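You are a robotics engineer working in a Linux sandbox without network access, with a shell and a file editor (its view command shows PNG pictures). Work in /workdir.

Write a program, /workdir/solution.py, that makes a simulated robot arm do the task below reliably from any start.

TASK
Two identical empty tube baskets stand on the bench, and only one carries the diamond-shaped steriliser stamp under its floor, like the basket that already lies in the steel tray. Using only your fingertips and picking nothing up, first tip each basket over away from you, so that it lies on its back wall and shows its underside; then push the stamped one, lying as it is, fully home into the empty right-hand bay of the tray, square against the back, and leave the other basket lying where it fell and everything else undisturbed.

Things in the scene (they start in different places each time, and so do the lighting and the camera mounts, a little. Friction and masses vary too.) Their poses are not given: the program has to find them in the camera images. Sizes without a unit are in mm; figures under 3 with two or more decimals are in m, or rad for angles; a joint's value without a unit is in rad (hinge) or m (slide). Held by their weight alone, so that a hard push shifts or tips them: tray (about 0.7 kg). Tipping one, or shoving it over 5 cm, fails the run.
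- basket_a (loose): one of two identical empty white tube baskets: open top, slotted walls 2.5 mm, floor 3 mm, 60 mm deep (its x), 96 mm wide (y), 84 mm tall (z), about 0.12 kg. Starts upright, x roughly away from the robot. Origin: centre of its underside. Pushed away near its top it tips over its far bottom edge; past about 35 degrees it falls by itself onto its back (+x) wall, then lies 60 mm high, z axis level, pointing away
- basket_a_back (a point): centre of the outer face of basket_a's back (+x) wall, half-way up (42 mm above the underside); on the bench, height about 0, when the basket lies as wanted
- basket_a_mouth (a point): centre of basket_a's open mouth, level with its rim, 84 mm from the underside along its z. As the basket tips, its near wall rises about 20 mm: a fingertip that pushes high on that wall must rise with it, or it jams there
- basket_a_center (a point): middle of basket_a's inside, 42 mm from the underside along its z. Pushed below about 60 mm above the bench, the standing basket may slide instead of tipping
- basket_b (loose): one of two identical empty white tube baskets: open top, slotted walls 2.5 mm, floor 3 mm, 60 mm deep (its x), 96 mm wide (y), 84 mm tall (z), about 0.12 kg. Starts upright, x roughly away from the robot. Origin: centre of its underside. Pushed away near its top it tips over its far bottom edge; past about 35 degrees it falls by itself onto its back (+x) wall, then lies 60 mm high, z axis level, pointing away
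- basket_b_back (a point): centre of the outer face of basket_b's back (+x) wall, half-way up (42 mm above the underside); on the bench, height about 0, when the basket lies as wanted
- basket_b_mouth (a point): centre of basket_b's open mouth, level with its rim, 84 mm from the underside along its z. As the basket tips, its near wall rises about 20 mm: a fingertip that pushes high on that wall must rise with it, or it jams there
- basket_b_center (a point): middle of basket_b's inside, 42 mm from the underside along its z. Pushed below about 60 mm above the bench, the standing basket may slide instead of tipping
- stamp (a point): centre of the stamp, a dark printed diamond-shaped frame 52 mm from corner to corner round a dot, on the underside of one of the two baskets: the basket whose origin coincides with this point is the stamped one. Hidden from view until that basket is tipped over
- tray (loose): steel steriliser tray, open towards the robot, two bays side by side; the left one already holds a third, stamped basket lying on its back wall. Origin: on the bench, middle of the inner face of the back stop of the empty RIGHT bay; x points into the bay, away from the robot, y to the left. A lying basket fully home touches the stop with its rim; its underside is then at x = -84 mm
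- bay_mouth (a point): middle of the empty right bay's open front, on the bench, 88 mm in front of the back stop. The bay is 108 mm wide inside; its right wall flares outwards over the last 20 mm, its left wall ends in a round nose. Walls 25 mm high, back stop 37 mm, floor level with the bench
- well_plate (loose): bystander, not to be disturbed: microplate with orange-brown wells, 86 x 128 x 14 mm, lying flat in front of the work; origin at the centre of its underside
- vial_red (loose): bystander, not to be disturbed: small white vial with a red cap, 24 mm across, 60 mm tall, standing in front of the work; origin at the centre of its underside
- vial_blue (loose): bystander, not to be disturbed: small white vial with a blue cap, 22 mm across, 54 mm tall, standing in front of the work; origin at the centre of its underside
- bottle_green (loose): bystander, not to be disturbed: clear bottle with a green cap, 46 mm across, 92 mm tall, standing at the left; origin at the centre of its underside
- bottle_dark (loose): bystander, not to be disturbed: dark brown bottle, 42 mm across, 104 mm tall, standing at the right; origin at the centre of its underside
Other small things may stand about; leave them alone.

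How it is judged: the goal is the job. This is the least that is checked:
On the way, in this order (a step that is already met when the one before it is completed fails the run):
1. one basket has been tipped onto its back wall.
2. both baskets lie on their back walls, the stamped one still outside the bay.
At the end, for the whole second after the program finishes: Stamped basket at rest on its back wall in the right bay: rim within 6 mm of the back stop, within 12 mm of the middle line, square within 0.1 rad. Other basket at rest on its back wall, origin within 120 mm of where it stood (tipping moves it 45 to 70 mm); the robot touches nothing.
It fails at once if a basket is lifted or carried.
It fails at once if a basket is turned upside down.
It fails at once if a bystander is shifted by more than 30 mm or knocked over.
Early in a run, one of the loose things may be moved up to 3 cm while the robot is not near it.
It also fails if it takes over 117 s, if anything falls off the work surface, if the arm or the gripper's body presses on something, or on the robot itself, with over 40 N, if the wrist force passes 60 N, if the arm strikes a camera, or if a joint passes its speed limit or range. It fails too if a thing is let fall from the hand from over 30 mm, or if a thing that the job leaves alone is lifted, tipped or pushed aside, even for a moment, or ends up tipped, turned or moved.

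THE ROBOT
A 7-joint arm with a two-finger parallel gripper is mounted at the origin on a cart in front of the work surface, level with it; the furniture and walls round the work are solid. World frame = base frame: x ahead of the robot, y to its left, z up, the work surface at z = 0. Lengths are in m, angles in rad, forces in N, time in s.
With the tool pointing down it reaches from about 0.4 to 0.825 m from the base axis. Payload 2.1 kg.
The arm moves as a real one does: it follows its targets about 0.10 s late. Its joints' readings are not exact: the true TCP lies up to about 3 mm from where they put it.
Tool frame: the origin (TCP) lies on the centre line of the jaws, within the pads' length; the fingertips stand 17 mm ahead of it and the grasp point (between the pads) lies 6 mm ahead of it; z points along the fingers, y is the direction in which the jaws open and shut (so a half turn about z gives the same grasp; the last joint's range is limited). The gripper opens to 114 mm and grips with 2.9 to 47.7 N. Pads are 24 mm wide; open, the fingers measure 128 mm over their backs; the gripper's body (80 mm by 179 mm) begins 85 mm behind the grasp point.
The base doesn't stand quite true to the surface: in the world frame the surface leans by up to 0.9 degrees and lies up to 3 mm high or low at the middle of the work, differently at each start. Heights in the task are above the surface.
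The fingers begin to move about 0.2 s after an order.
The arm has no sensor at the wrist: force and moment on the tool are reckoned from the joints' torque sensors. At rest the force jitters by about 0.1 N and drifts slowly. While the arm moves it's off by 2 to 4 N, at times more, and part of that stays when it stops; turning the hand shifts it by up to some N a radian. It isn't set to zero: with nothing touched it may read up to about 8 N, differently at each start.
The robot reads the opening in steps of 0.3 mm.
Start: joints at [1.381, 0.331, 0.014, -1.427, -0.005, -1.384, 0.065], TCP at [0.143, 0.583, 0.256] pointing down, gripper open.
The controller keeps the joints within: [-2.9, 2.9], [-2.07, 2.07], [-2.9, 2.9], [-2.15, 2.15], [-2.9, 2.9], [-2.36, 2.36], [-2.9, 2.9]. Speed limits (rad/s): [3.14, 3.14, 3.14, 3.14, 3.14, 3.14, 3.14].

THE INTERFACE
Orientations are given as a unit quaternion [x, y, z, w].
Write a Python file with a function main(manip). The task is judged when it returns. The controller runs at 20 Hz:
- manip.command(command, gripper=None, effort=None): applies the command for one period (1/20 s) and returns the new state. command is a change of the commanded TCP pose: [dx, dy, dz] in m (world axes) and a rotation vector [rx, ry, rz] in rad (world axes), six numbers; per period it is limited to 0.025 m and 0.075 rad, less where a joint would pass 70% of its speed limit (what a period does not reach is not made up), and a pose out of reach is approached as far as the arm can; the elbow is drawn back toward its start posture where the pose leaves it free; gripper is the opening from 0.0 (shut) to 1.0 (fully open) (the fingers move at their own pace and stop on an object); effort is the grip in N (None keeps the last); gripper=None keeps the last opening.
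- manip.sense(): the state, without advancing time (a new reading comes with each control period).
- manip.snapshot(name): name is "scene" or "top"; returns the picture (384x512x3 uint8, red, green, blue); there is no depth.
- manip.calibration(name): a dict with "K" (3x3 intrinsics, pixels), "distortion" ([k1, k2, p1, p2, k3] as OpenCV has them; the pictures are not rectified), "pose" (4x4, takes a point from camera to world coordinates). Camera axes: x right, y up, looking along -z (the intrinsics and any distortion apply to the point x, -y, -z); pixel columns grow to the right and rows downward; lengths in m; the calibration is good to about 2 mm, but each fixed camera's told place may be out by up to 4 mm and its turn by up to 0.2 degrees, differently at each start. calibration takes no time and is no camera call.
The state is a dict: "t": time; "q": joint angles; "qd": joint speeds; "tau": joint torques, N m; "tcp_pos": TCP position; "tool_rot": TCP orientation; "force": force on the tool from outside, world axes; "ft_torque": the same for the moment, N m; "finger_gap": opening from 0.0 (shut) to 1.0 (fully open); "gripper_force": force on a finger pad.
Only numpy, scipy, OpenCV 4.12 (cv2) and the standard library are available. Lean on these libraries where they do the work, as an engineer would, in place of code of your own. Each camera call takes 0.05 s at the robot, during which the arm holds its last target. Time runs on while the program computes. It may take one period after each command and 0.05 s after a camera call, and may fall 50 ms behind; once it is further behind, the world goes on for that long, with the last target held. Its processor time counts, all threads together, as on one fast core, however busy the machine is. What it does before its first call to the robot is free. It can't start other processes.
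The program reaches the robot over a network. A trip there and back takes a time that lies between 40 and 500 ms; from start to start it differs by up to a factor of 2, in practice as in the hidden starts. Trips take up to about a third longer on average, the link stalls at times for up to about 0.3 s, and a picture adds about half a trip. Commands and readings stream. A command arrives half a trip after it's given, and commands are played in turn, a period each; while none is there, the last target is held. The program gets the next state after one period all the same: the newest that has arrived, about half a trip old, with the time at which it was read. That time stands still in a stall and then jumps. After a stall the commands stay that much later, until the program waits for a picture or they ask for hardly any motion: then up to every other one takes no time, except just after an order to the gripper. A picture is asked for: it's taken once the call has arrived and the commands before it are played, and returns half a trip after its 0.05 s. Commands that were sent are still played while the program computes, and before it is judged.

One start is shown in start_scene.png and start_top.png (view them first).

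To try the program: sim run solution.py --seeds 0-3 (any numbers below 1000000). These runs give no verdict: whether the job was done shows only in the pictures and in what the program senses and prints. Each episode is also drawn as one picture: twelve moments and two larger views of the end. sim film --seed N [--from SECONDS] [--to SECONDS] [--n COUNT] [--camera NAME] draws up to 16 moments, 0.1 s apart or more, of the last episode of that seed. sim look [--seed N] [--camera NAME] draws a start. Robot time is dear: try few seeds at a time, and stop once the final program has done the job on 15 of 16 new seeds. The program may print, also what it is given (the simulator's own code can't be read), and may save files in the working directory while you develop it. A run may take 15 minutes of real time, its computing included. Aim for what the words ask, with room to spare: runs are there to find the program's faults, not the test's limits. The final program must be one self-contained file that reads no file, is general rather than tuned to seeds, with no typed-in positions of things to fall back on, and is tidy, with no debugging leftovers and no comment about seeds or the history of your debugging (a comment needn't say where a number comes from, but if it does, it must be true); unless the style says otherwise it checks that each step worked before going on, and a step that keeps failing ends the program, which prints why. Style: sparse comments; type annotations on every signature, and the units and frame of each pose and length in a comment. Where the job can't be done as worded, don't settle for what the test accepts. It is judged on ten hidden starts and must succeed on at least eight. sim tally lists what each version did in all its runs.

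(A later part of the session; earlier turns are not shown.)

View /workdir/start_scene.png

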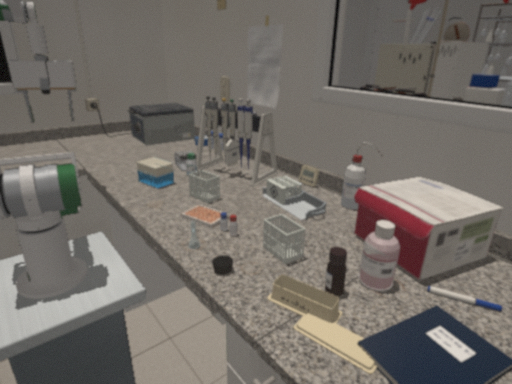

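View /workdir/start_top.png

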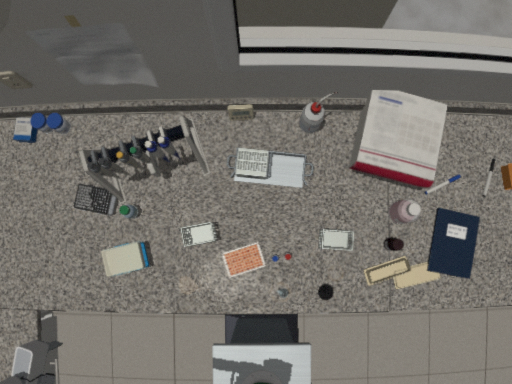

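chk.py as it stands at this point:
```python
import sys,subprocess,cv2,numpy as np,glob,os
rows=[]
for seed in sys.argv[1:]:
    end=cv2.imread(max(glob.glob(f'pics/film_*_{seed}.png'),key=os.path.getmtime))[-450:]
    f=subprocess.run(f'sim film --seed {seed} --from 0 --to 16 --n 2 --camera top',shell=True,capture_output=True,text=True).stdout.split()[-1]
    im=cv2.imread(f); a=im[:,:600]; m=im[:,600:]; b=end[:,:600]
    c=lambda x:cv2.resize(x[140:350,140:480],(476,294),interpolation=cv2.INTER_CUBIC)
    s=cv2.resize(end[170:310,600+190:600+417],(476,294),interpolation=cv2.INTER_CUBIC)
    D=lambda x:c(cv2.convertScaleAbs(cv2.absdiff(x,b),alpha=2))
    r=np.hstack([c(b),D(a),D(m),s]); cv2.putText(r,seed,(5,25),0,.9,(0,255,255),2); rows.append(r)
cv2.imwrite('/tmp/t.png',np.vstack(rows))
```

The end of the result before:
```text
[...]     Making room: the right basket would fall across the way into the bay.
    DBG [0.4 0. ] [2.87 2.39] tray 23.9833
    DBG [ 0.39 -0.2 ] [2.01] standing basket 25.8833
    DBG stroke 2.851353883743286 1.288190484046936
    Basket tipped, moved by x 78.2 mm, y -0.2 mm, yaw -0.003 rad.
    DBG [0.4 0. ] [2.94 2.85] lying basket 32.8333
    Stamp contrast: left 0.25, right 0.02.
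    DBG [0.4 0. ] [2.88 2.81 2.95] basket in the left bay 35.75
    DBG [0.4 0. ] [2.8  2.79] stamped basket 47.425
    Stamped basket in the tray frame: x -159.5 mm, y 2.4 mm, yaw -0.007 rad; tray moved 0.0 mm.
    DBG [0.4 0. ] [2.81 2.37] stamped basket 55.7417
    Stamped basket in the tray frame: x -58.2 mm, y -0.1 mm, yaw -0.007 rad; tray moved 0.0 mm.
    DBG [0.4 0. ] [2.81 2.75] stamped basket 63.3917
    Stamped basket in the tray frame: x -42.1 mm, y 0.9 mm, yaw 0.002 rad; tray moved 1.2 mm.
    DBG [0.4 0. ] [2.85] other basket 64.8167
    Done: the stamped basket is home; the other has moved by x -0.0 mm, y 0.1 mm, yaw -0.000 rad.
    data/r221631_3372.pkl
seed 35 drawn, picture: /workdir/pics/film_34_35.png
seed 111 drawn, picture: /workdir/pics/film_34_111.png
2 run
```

```bash
cd /workdir; sim run solution.py --seeds 200-207 | grep -v drawn; python3 chk.py 200 201 202 203; cp /tmp/t.png /tmp/s.png; python3 chk.py 204 205 206 207
```

View /tmp/s.png

View /tmp/t.png

```text
seed 200: ran (68.27 s, 1.31 s of it while the program computed)
  peaks (forces smoothed over 0.04 s; joint_speed as a share of its limit): {'wrist_N': 3.02, 'joint_speed': 0.36}
  printed:
    Basket tipped, moved by x 81.0 mm, y -0.3 mm, yaw -0.002 rad.
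    Basket tipped, moved by x 81.4 mm, y 0.2 mm, yaw -0.008 rad.
    Stamp contrast: left 0.20, right 0.01.
    Stamped basket in the tray frame: x -158.8 mm, y -4.1 mm, yaw -0.012 rad; tray moved -0.0 mm.
    Stamped basket in the tray frame: x -143.7 mm, y -1.8 mm, yaw -0.012 rad; tray moved -0.0 mm.
    Stamped basket in the tray frame: x -53.1 mm, y -0.9 mm, yaw -0.000 rad; tray moved -0.0 mm.
    Stamped basket in the tray frame: x -42.6 mm, y -0.5 mm, yaw -0.003 rad; tray moved 0.5 mm.
    Done: the stamped basket is home; the other has moved by x 0.0 mm, y -0.1 mm, yaw -0.001 rad.
seed 201: ran (60.87 s, 0.95 s of it while the program computed)
  peaks (forces smoothed over 0.04 s; joint_speed as a share of its limit): {'wrist_N': 2.74, 'joint_speed': 0.38}
  printed:
    Basket tipped, moved by x 77.8 mm, y -1.3 mm, yaw -0.014 rad.
    Basket tipped, moved by x 77.3 mm, y -0.2 mm, yaw -0.013 rad.
    Stamp contrast: left 0.21, right 0.03.
    Stamped basket in the tray frame: x -160.0 mm, y 2.5 mm, yaw -0.013 rad; tray moved -0.1 mm.
    Stamped basket in the tray frame: x -55.8 mm, y -0.4 mm, yaw -0.005 rad; tray moved -0.1 mm.
    Stamped basket in the tray frame: x -42.6 mm, y -2.3 mm, yaw 0.013 rad; tray moved 0.8 mm.
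    Done: the stamped basket is home; the other has moved by x 0.0 mm, y -0.0 mm, yaw -0.000 rad.
seed 202: ran (60.4 s, 0.75 s of it while the program computed)
  peaks (forces smoothed over 0.04 s; joint_speed as a share of its limit): {'wrist_N': 2.65, 'joint_speed': 0.3}
  printed:
    Basket tipped, moved by x 78.8 mm, y -0.6 mm, yaw -0.009 rad.
    Basket tipped, moved by x 79.0 mm, y -0.5 mm, yaw -0.010 rad.
    Stamp contrast: left 0.01, right 0.29.
    Stamped basket in the tray frame: x -156.1 mm, y -4.1 mm, yaw -0.004 rad; tray moved 0.0 mm.
    Stamped basket in the tray frame: x -139.7 mm, y -0.2 mm, yaw -0.003 rad; tray moved 0.0 mm.
    Stamped basket in the tray frame: x -52.8 mm, y -0.3 mm, yaw -0.000 rad; tray moved 0.0 mm.
    Stamped basket in the tray frame: x -42.1 mm, y 0.1 mm, yaw -0.002 rad; tray moved 0.0 mm.
    Done: the stamped basket is home; the other has moved by x -0.0 mm, y -0.0 mm, yaw -0.000 rad.
seed 203: ran (74.48 s, 1.33 s of it while the program computed)
  peaks (forces smoothed over 0.04 s; joint_speed as a share of its limit): {'wrist_N': 2.4, 'joint_speed': 0.37}
  printed:
    Basket tipped, moved by x 79.9 mm, y -0.9 mm, yaw 0.003 rad.
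    Basket tipped, moved by x 81.1 mm, y 0.5 mm, yaw -0.005 rad.
    Stamp contrast: left 0.20, right 0.00.
    Stamped basket in the tray frame: x -162.4 mm, y 4.9 mm, yaw -0.008 rad; tray moved 0.0 mm.
    Stamped basket in the tray frame: x -142.5 mm, y 1.3 mm, yaw 0.002 rad; tray moved -0.0 mm.
    Stamped basket in the tray frame: x -53.5 mm, y 0.1 mm, yaw 0.004 rad; tray moved -0.0 mm.
    Stamped basket in the tray frame: x -42.8 mm, y -0.2 mm, yaw -0.011 rad; tray moved 0.1 mm.
    Done: the stamped basket is home; the other has moved by x 0.0 mm, y 0.0 mm, yaw 0.000 rad.
seed 204: ran (69.36 s, 0.98 s of it while the program computed)
  peaks (forces smoothed over 0.04 s; joint_speed as a share of its limit): {'wrist_N': 2.5, 'joint_speed': 0.35}
  printed:
    Basket tipped, moved by x 79.1 mm, y -2.0 mm, yaw -0.008 rad.
    Basket tipped, moved by x 79.2 mm, y 0.5 mm, yaw -0.009 rad.
    Stamp contrast: left 0.21, right 0.00.
    Stamped basket in the tray frame: x -159.5 mm, y -1.6 mm, yaw -0.016 rad; tray moved -0.1 mm.
    Stamped basket in the tray frame: x -51.5 mm, y -0.5 mm, yaw -0.008 rad; tray moved -0.1 mm.
    Stamped basket in the tray frame: x -42.7 mm, y -0.7 mm, yaw -0.014 rad; tray moved -0.0 mm.
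    Done: the stamped basket is home; the other has moved by x 0.0 mm, y -0.0 mm, yaw -0.001 rad.
seed 205: ran (70.8 s, 0.93 s of it while the program computed)
  peaks (forces smoothed over 0.04 s; joint_speed as a share of its limit): {'wrist_N': 4.29, 'joint_speed': 0.31}
  printed:
    Basket tipped, moved by x 81.5 mm, y -0.8 mm, yaw -0.004 rad.
    Basket tipped, moved by x 82.3 mm, y -1.0 mm, yaw -0.014 rad.
    Stamp contrast: left 0.00, right 0.30.
    Stamped basket in the tray frame: x -154.0 mm, y -3.0 mm, yaw 0.026 rad; tray moved 0.0 mm.
    Stamped basket in the tray frame: x -56.5 mm, y -0.4 mm, yaw -0.019 rad; tray moved 0.9 mm.
    Stamped basket in the tray frame: x -43.4 mm, y -1.8 mm, yaw -0.002 rad; tray moved 0.8 mm.
    Done: the stamped basket is home; the other has moved by x -0.0 mm, y -0.1 mm, yaw -0.003 rad.
seed 206: ran (60.83 s, 0.7 s of it while the program computed)
  peaks (forces smoothed over 0.04 s; joint_speed as a share of its limit): {'wrist_N': 1.96, 'joint_speed': 0.31}
  printed:
    Basket tipped, moved by x 79.6 mm, y 2.6 mm, yaw 0.006 rad.
    Basket tipped, moved by x 80.4 mm, y -0.2 mm, yaw -0.005 rad.
    Stamp contrast: left 0.01, right 0.21.
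    Stamped basket in the tray frame: x -159.0 mm, y -5.2 mm, yaw -0.001 rad; tray moved -0.0 mm.
    Stamped basket in the tray frame: x -143.1 mm, y -2.1 mm, yaw -0.001 rad; tray moved -0.0 mm.
    Stamped basket in the tray frame: x -53.5 mm, y 0.3 mm, yaw -0.007 rad; tray moved -0.0 mm.
    Stamped basket in the tray frame: x -41.9 mm, y 0.2 mm, yaw -0.004 rad; tray moved -0.0 mm.
    Done: the stamped basket is home; the other has moved by x 0.0 mm, y -0.0 mm, yaw 0.001 rad.
seed 207: ran (64.54 s, 1.05 s of it while the program computed)
  peaks (forces smoothed over 0.04 s; joint_speed as a share of its limit): {'wrist_N': 2.76, 'joint_speed': 0.37}
  printed:
    Basket tipped, moved by x 78.5 mm, y -0.6 mm, yaw -0.008 rad.
    Basket tipped, moved by x 78.4 mm, y 0.6 mm, yaw -0.005 rad.
    Stamp contrast: left 0.25, right 0.00.
    Stamped basket in the tray frame: x -160.5 mm, y -2.2 mm, yaw -0.012 rad; tray moved 0.0 mm.
    Stamped basket in the tray frame: x -56.6 mm, y -0.8 mm, yaw -0.007 rad; tray moved 0.0 mm.
    Stamped basket in the tray frame: x -41.3 mm, y -0.5 mm, yaw -0.006 rad; tray moved 0.0 mm.
    Done: the stamped basket is home; the other has moved by x 0.0 mm, y 0.0 mm, yaw -0.001 rad.
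8 run
```

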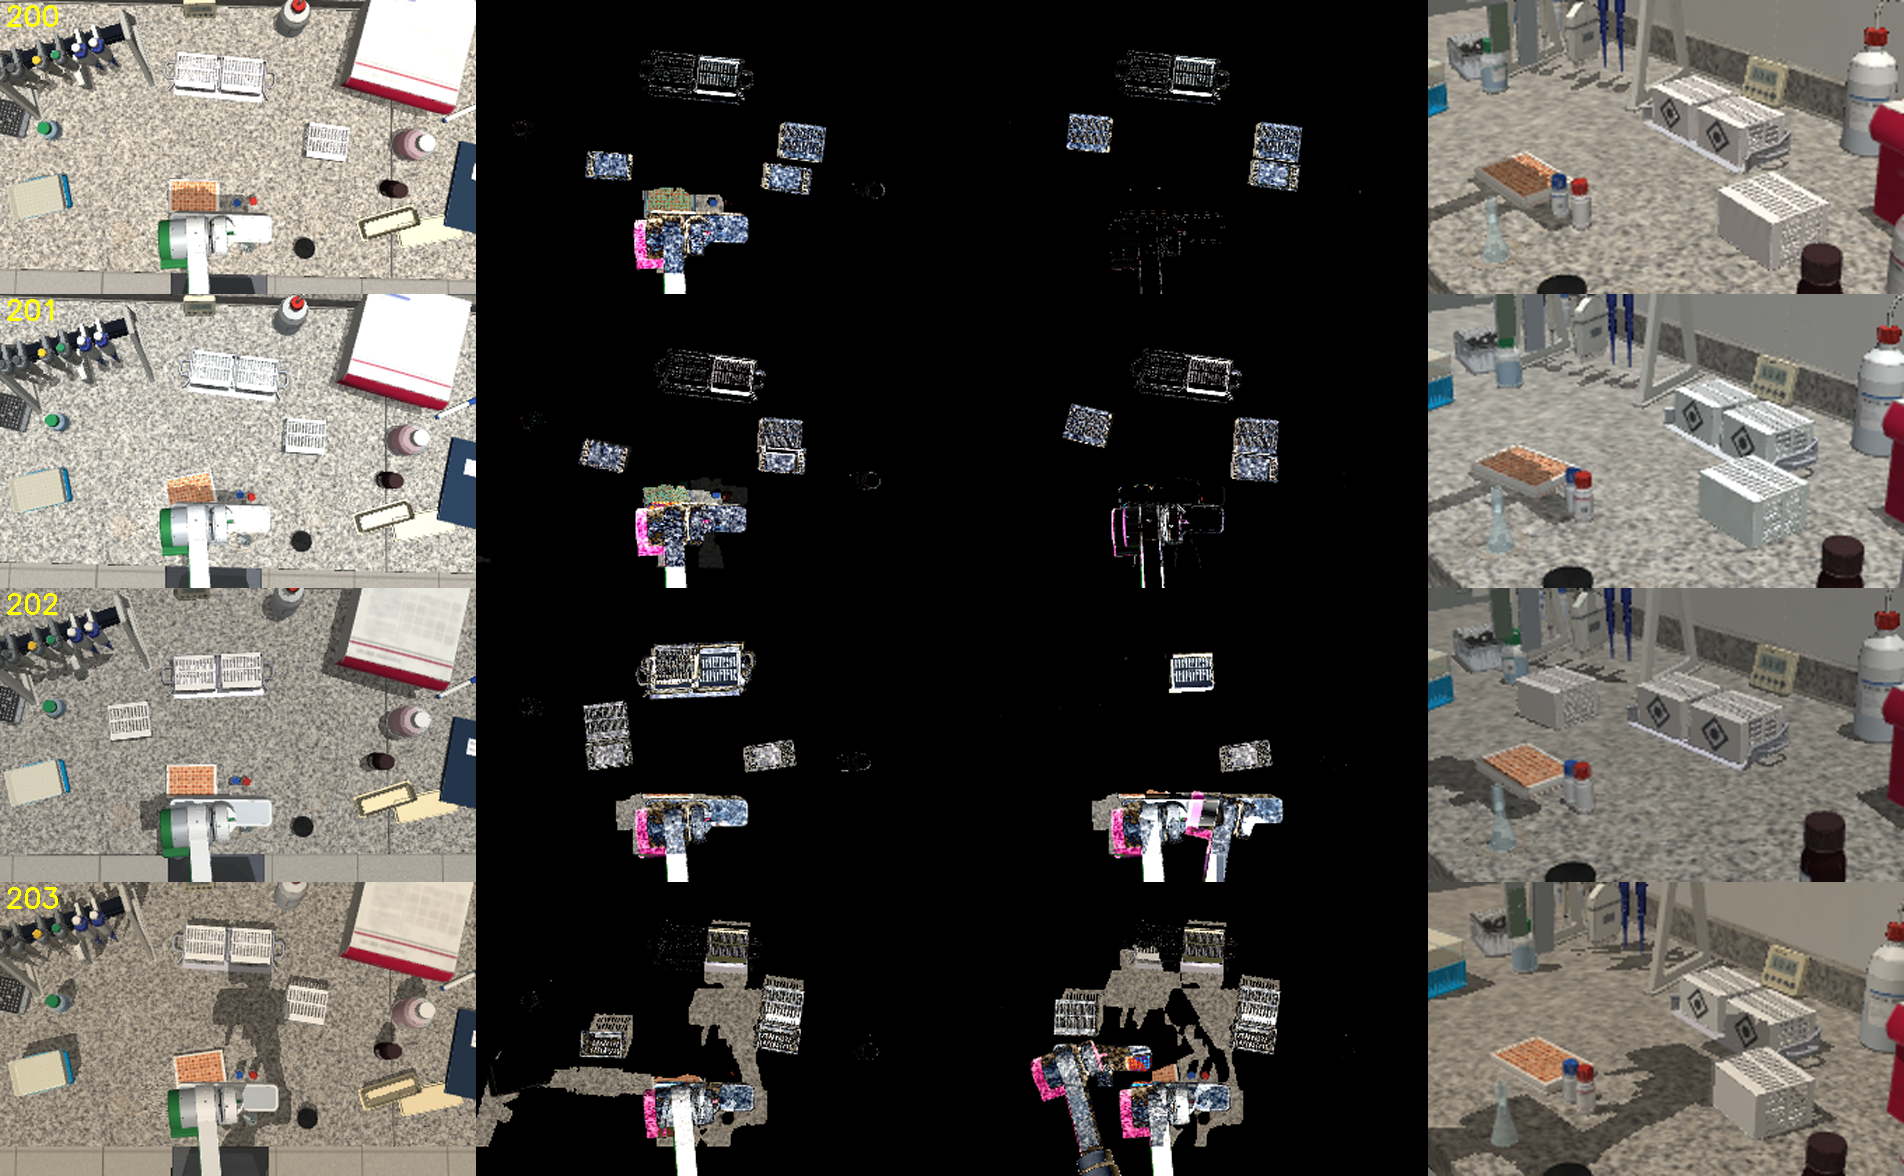

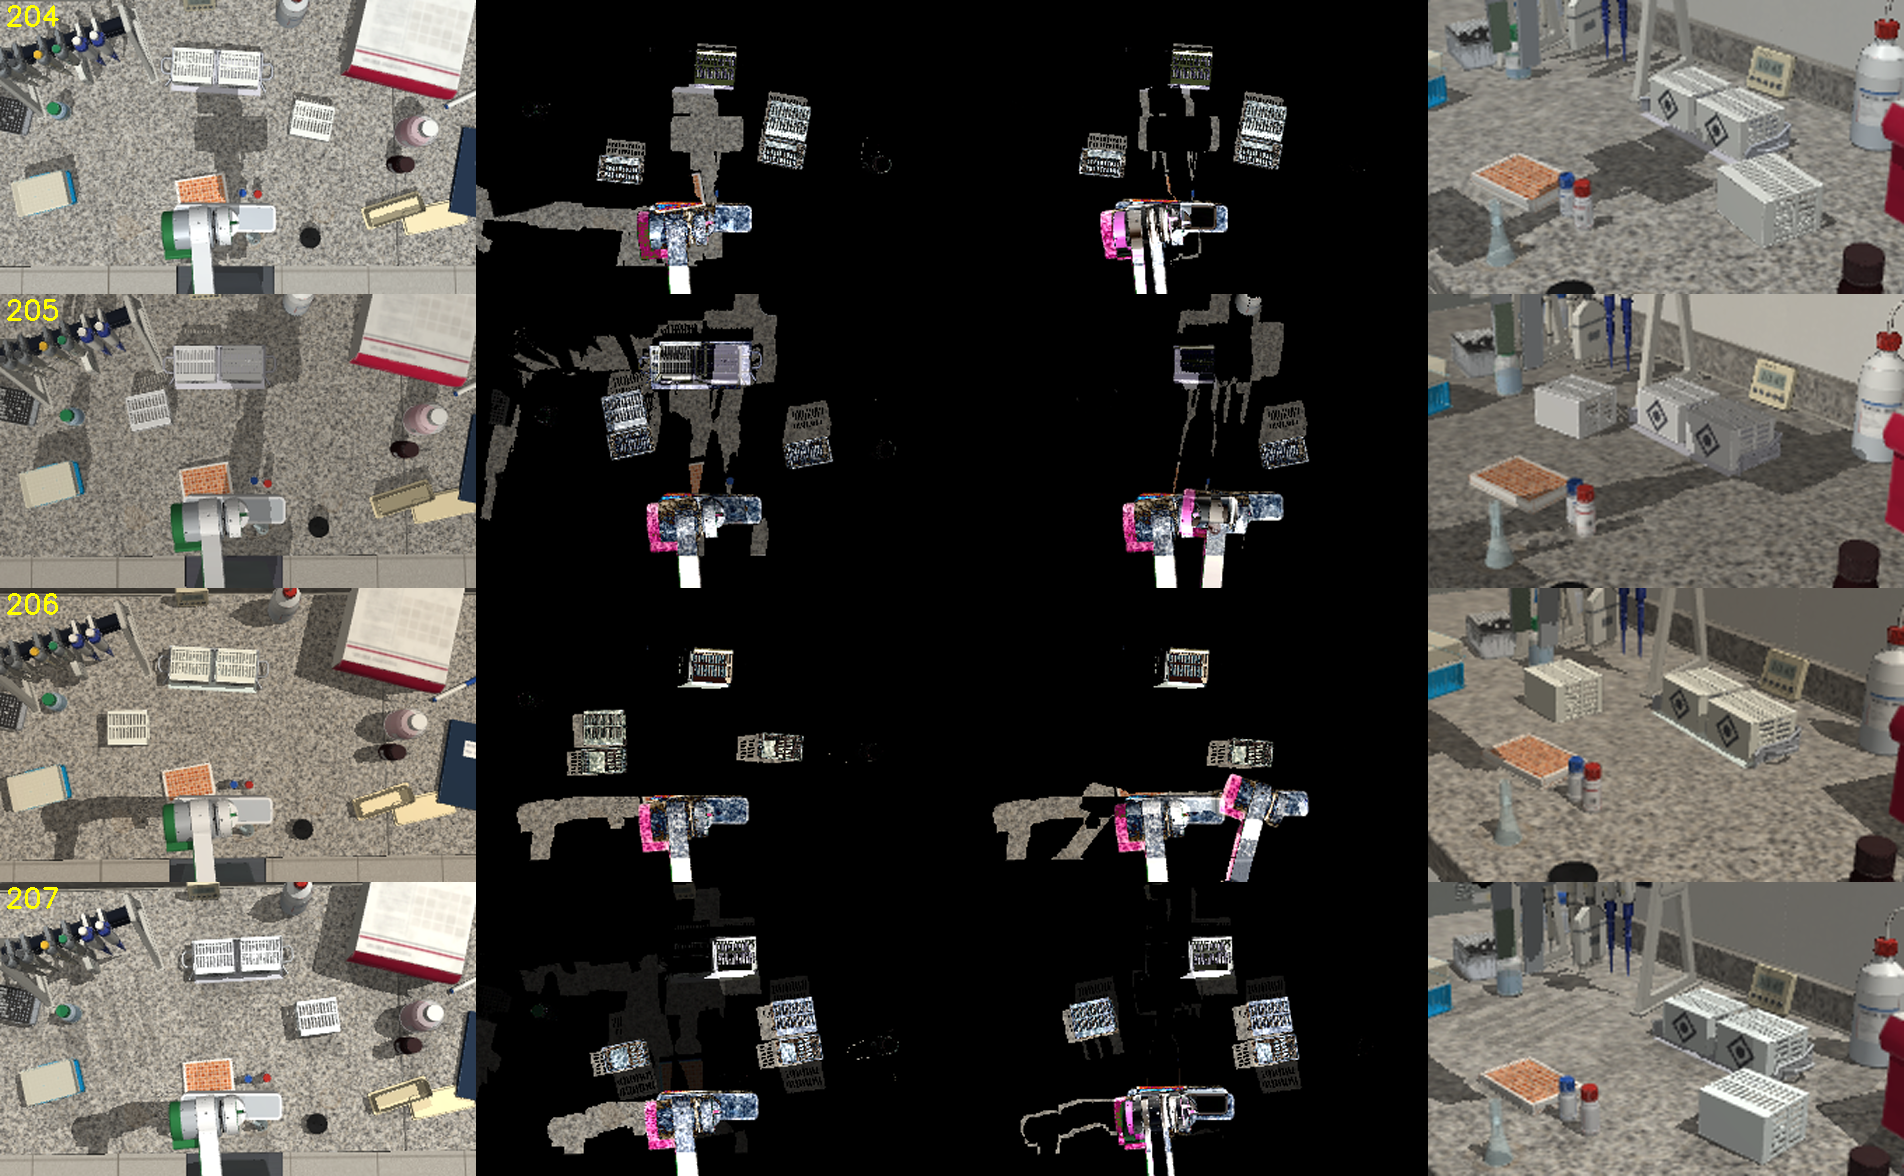

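```bash
cd /workdir; sim run solution.py --seeds 208-215 | grep -v drawn; python3 chk.py 208 209 210 211; cp /tmp/t.png /tmp/s.png; python3 chk.py 212 213 214 215; sim tally | tail -2
```

View /tmp/s.png

View /tmp/t.png

```text
seed 208: ran (56.88 s, 0.74 s of it while the program computed)
  peaks (forces smoothed over 0.04 s; joint_speed as a share of its limit): {'wrist_N': 3.67, 'joint_speed': 0.3}
  printed:
    Basket tipped, moved by x 77.9 mm, y -1.6 mm, yaw -0.015 rad.
    Basket tipped, moved by x 79.5 mm, y -0.9 mm, yaw -0.018 rad.
    Stamp contrast: left 0.01, right 0.24.
    Stamped basket in the tray frame: x -190.1 mm, y -0.7 mm, yaw -0.010 rad; tray moved 0.0 mm.
    Stamped basket in the tray frame: x -55.1 mm, y -1.1 mm, yaw -0.003 rad; tray moved 0.0 mm.
    Stamped basket in the tray frame: x -42.6 mm, y -0.7 mm, yaw -0.008 rad; tray moved 0.9 mm.
    Done: the stamped basket is home; the other has moved by x 0.0 mm, y -0.0 mm, yaw 0.001 rad.
seed 209: ran (65.42 s, 0.73 s of it while the program computed)
  peaks (forces smoothed over 0.04 s; joint_speed as a share of its limit): {'wrist_N': 1.57, 'joint_speed': 0.37}
  printed:
    Basket tipped, moved by x 80.8 mm, y -1.1 mm, yaw -0.010 rad.
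    Basket tipped, moved by x 85.9 mm, y -0.4 mm, yaw -0.013 rad.
    Stamp contrast: left 0.24, right 0.01.
    Stamped basket in the tray frame: x -160.2 mm, y -4.5 mm, yaw -0.012 rad; tray moved -0.0 mm.
    Stamped basket in the tray frame: x -143.0 mm, y -1.5 mm, yaw -0.014 rad; tray moved -0.1 mm.
    Stamped basket in the tray frame: x -53.7 mm, y -1.2 mm, yaw -0.005 rad; tray moved -0.1 mm.
    Stamped basket in the tray frame: x -41.9 mm, y -0.9 mm, yaw 0.002 rad; tray moved -0.0 mm.
    Done: the stamped basket is home; the other has moved by x 0.1 mm, y -0.0 mm, yaw -0.001 rad.
seed 210: ran (64.48 s, 0.88 s of it while the program computed)
  peaks (forces smoothed over 0.04 s; joint_speed as a share of its limit): {'wrist_N': 3.16, 'joint_speed': 0.29}
  printed:
    Basket tipped, moved by x 77.9 mm, y -0.7 mm, yaw 0.002 rad.
    Basket tipped, moved by x 78.0 mm, y 0.3 mm, yaw 0.001 rad.
    Stamp contrast: left 0.02, right 0.33.
    Stamped basket in the tray frame: x -193.5 mm, y -9.1 mm, yaw -0.005 rad; tray moved 0.1 mm.
    Stamped basket in the tray frame: x -143.7 mm, y -0.7 mm, yaw -0.006 rad; tray moved 0.1 mm.
    Stamped basket in the tray frame: x -54.1 mm, y -1.9 mm, yaw -0.004 rad; tray moved 0.0 mm.
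    Stamped basket in the tray frame: x -43.4 mm, y -1.4 mm, yaw -0.013 rad; tray moved 0.5 mm.
    Done: the stamped basket is home; the other has moved by x 0.0 mm, y -0.0 mm, yaw -0.000 rad.
seed 211: ran (60.07 s, 1.06 s of it while the program computed)
  peaks (forces smoothed over 0.04 s; joint_speed as a share of its limit): {'wrist_N': 3.69, 'joint_speed': 0.37}
  printed:
    Basket tipped, moved by x 76.9 mm, y 3.4 mm, yaw 0.017 rad.
    Basket tipped, moved by x 75.8 mm, y 0.9 mm, yaw -0.002 rad.
    Stamp contrast: left 0.22, right 0.01.
    Stamped basket in the tray frame: x -161.0 mm, y 0.1 mm, yaw -0.017 rad; tray moved 0.0 mm.
    Stamped basket in the tray frame: x -57.5 mm, y -0.3 mm, yaw -0.003 rad; tray moved 0.0 mm.
    Stamped basket in the tray frame: x -42.2 mm, y -0.2 mm, yaw -0.006 rad; tray moved 1.8 mm.
    Done: the stamped basket is home; the other has moved by x -0.0 mm, y 0.0 mm, yaw -0.001 rad.
seed 212: ran (55.64 s, 0.7 s of it while the program computed)
  peaks (forces smoothed over 0.04 s; joint_speed as a share of its limit): {'wrist_N': 3.09, 'joint_speed': 0.29}
  printed:
    Basket tipped, moved by x 80.4 mm, y 0.1 mm, yaw -0.012 rad.
    Basket tipped, moved by x 81.6 mm, y 0.4 mm, yaw -0.003 rad.
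    Stamp contrast: left 0.02, right 0.23.
    Stamped basket in the tray frame: x -172.7 mm, y -2.5 mm, yaw -0.012 rad; tray moved 0.0 mm.
    Stamped basket in the tray frame: x -53.1 mm, y -0.0 mm, yaw -0.001 rad; tray moved 0.0 mm.
    Stamped basket in the tray frame: x -42.8 mm, y 0.1 mm, yaw -0.012 rad; tray moved 0.6 mm.
    Done: the stamped basket is home; the other has moved by x 0.0 mm, y -0.0 mm, yaw -0.000 rad.
seed 213: ran (58.87 s, 0.66 s of it while the program computed)
  peaks (forces smoothed over 0.04 s; joint_speed as a share of its limit): {'wrist_N': 1.72, 'joint_speed': 0.31}
  printed:
    Basket tipped, moved by x 80.1 mm, y -0.5 mm, yaw -0.007 rad.
    Basket tipped, moved by x 80.5 mm, y -0.2 mm, yaw -0.011 rad.
    Stamp contrast: left 0.02, right 0.29.
    Stamped basket in the tray frame: x -156.2 mm, y -2.0 mm, yaw -0.003 rad; tray moved -0.0 mm.
    Stamped basket in the tray frame: x -55.9 mm, y -1.5 mm, yaw -0.002 rad; tray moved -0.1 mm.
    Stamped basket in the tray frame: x -42.2 mm, y -1.2 mm, yaw -0.004 rad; tray moved -0.1 mm.
    Done: the stamped basket is home; the other has moved by x -0.0 mm, y -0.0 mm, yaw -0.002 rad.
seed 214: ran (63.3 s, 0.75 s of it while the program computed)
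  peaks (forces smoothed over 0.04 s; joint_speed as a share of its limit): {'wrist_N': 1.93, 'joint_speed': 0.29}
  printed:
    Basket tipped, moved by x 83.8 mm, y -0.8 mm, yaw -0.011 rad.
    Basket tipped, moved by x 82.8 mm, y 0.1 mm, yaw -0.009 rad.
    Stamp contrast: left 0.02, right 0.24.
    Stamped basket in the tray frame: x -160.3 mm, y -5.8 mm, yaw -0.009 rad; tray moved -0.0 mm.
    Stamped basket in the tray frame: x -143.1 mm, y -1.8 mm, yaw -0.010 rad; tray moved -0.0 mm.
    Stamped basket in the tray frame: x -53.5 mm, y -1.5 mm, yaw -0.009 rad; tray moved 0.0 mm.
    Stamped basket in the tray frame: x -42.9 mm, y -1.7 mm, yaw -0.010 rad; tray moved 0.8 mm.
    Done: the stamped basket is home; the other has moved by x 0.0 mm, y -0.0 mm, yaw 0.000 rad.
seed 215: ran (62.41 s, 0.9 s of it while the program computed)
  peaks (forces smoothed over 0.04 s; joint_speed as a share of its limit): {'wrist_N': 2.36, 'joint_speed': 0.38}
  printed:
    Basket tipped, moved by x 78.1 mm, y -0.2 mm, yaw -0.001 rad.
    Basket tipped, moved by x 76.8 mm, y -0.2 mm, yaw -0.016 rad.
    Stamp contrast: left 0.23, right 0.03.
    Stamped basket in the tray frame: x -160.8 mm, y 2.5 mm, yaw -0.008 rad; tray moved -0.0 mm.
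    Stamped basket in the tray frame: x -55.6 mm, y -0.7 mm, yaw -0.011 rad; tray moved -0.0 mm.
    Stamped basket in the tray frame: x -42.0 mm, y -1.1 mm, yaw -0.007 rad; tray moved -0.0 mm.
    Done: the stamped basket is home; the other has moved by x 0.0 mm, y 0.0 mm, yaw 0.000 rad.
8 run
version 9, exp.py: 2 runs, on seeds 35,111; peak wrist force 3 N, highest fall 1 mm, largest shift of a thing to be left alone 1 mm
version 10, solution.py as it stands: 16 runs, on seeds 200-215; peak wrist force 4 N, highest fall 1 mm, largest shift of a thing to be left alone 1 mm
```

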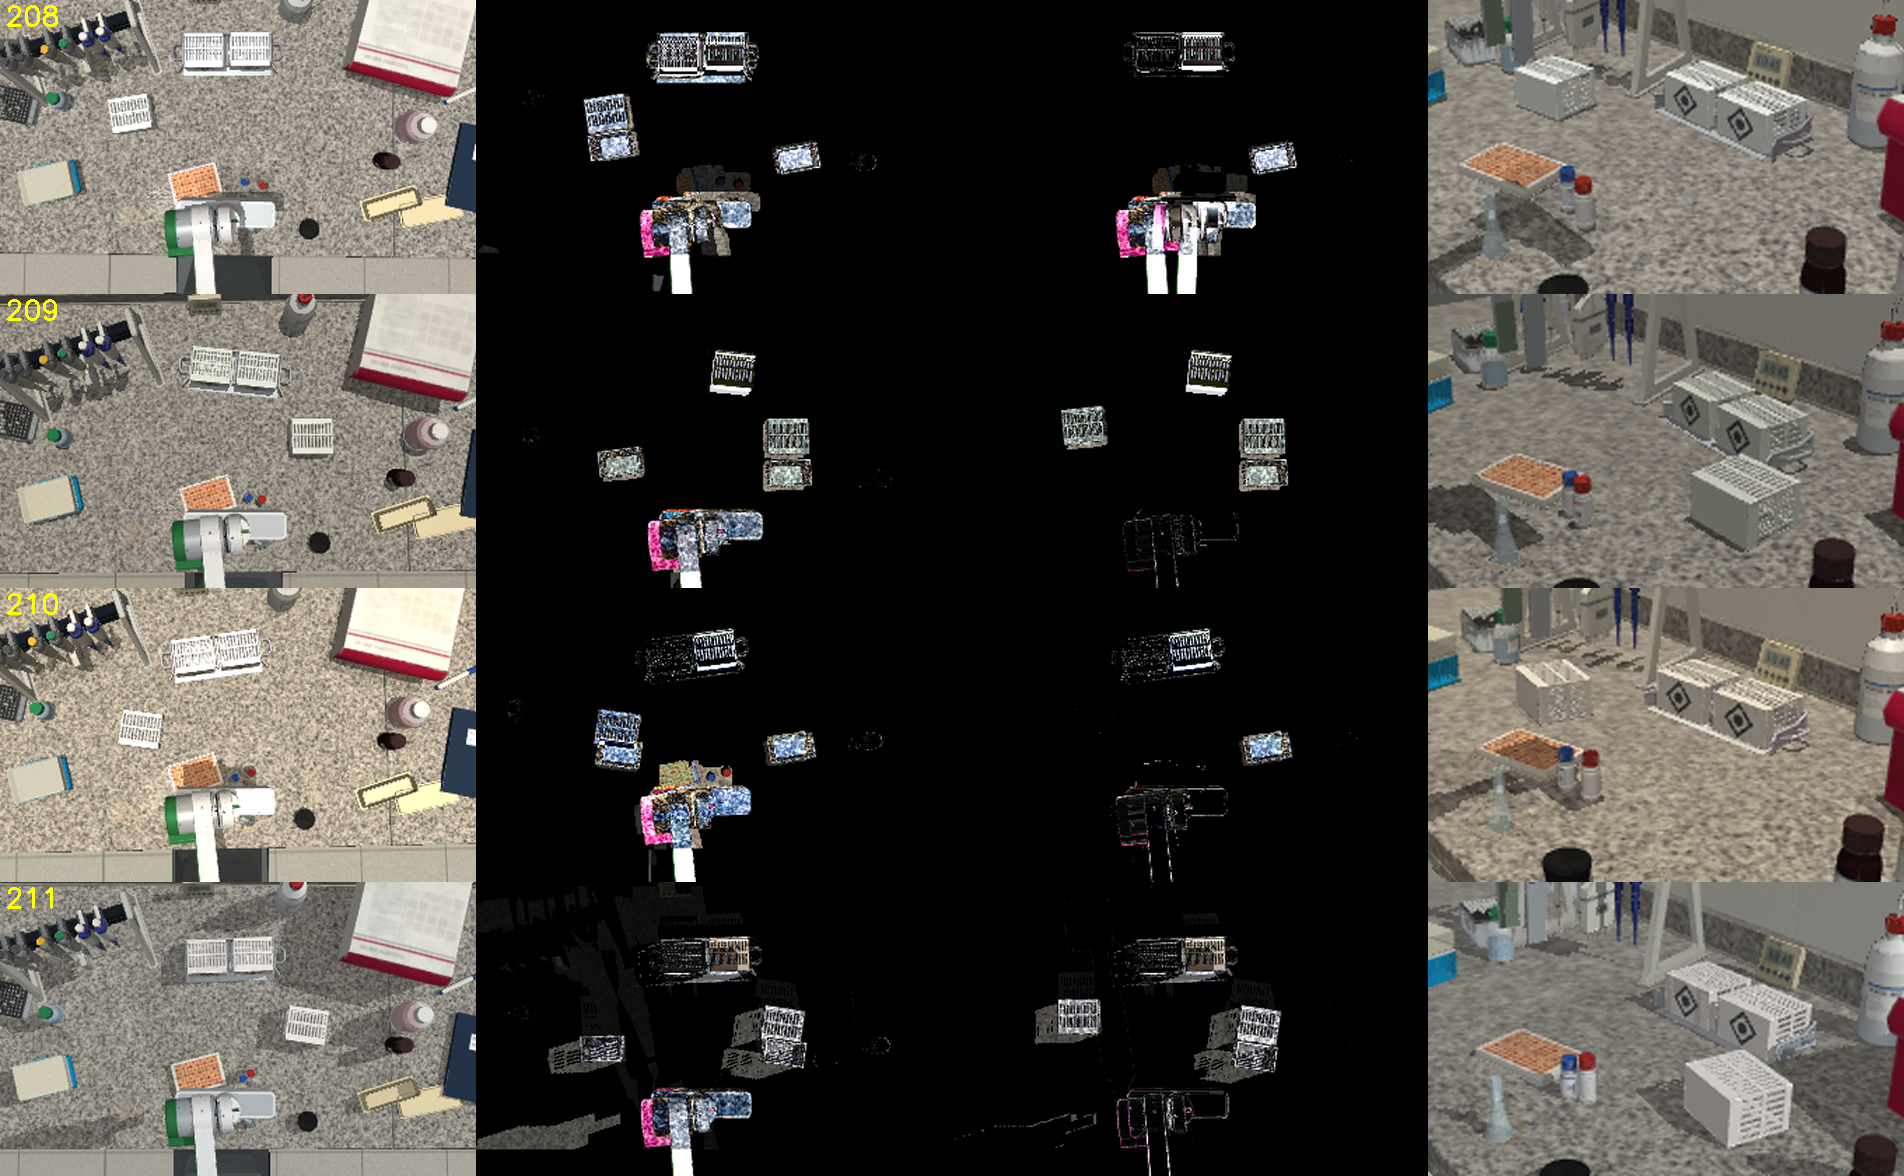

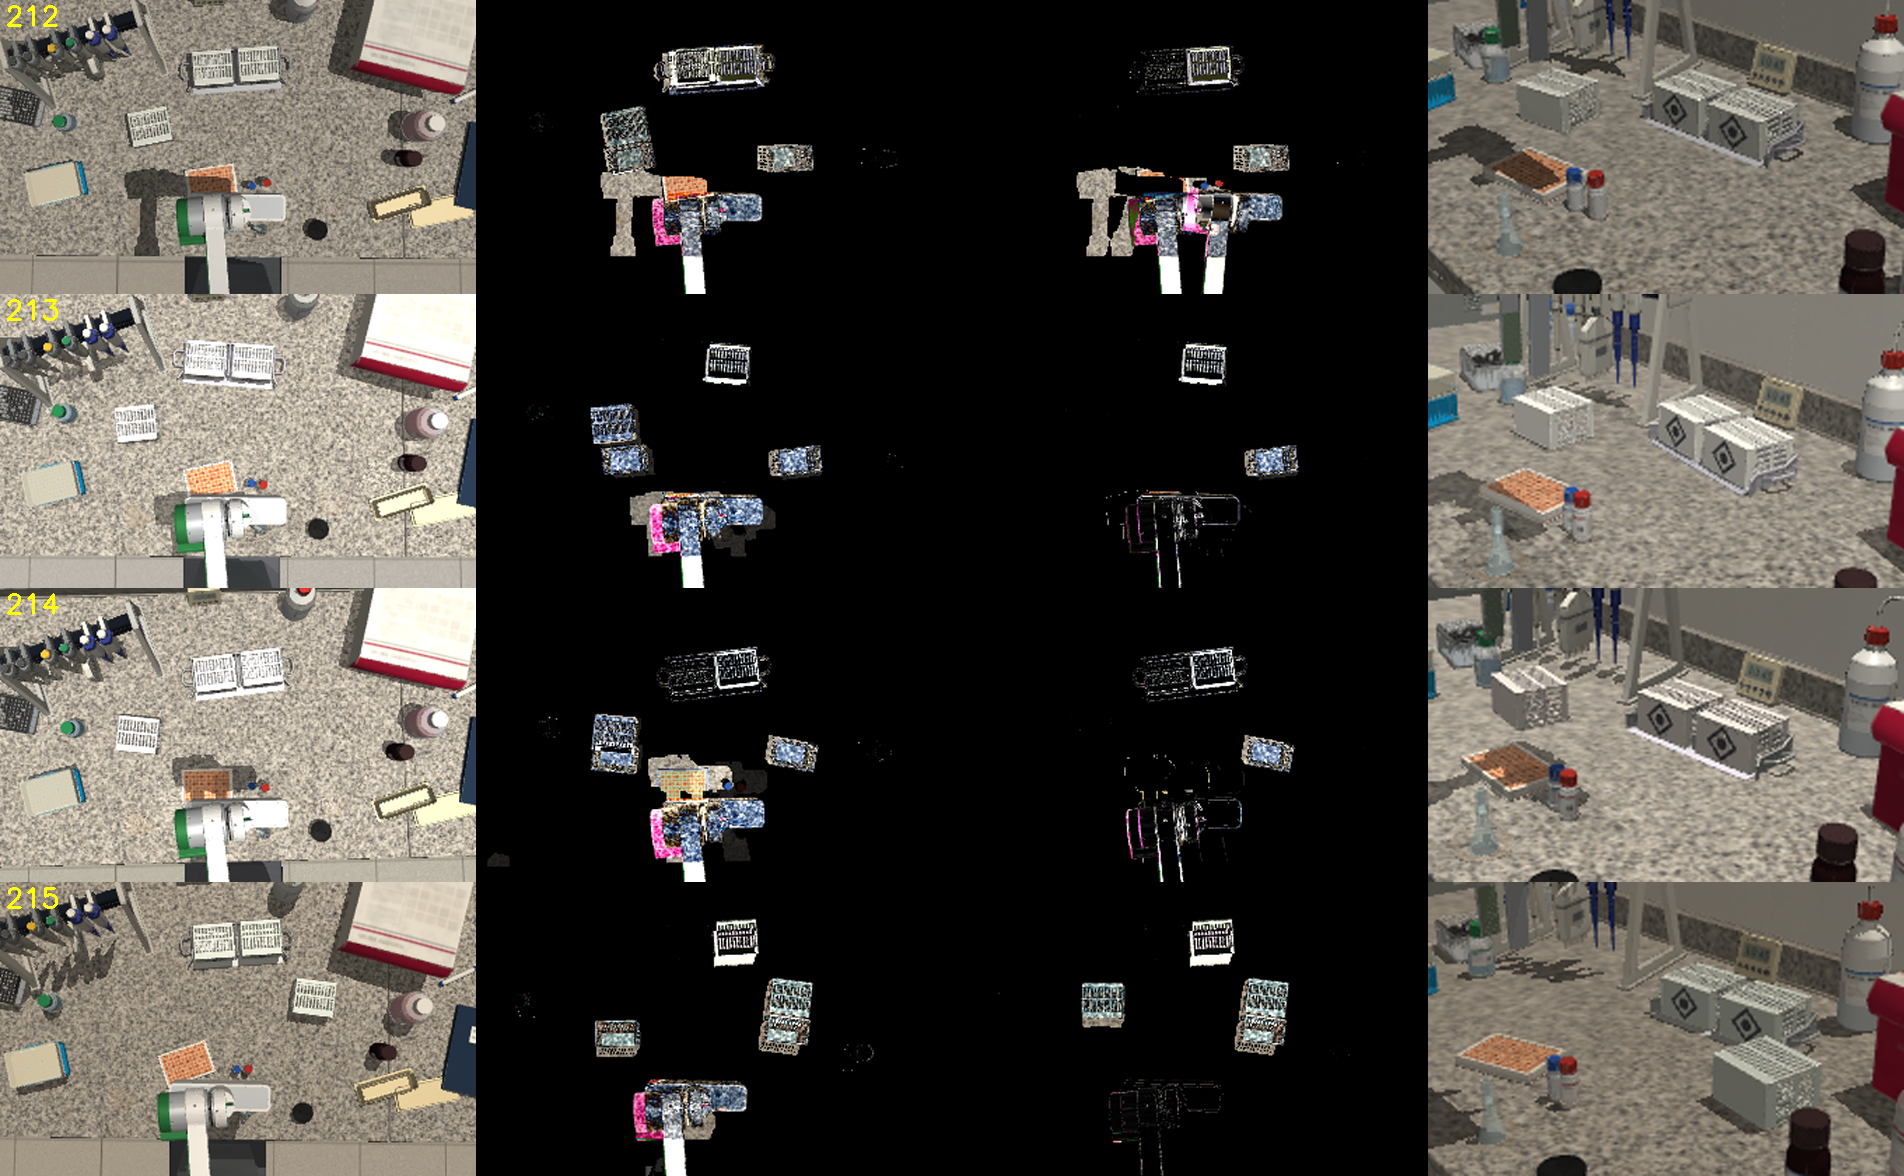

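```bash
cd /workdir; python3 - <<'E'
import ast,re
s=open('solution.py').read(); t=ast.parse(s)
print('unannotated',[f.name for f in ast.walk(t) if isinstance(f,ast.FunctionDef) and (f.returns is None or any(a.annotation is None and a.arg!='self' for a in f.args.args))])
print('unused',[n for n in set(re.findall(r'\b[A-Z][A-Z_]{2,}\b',s))|{f.name for f in ast.walk(t) if isinstance(f,ast.FunctionDef)} if len(re.findall(r'\b'+n+r'\b',s))<2])
print(re.findall(r'DBG|seed|open\(|pickle',s), len(s.splitlines()))
E
```

```text
unannotated []
unused ['main', 'INTER_CUBIC']
[] 505
```

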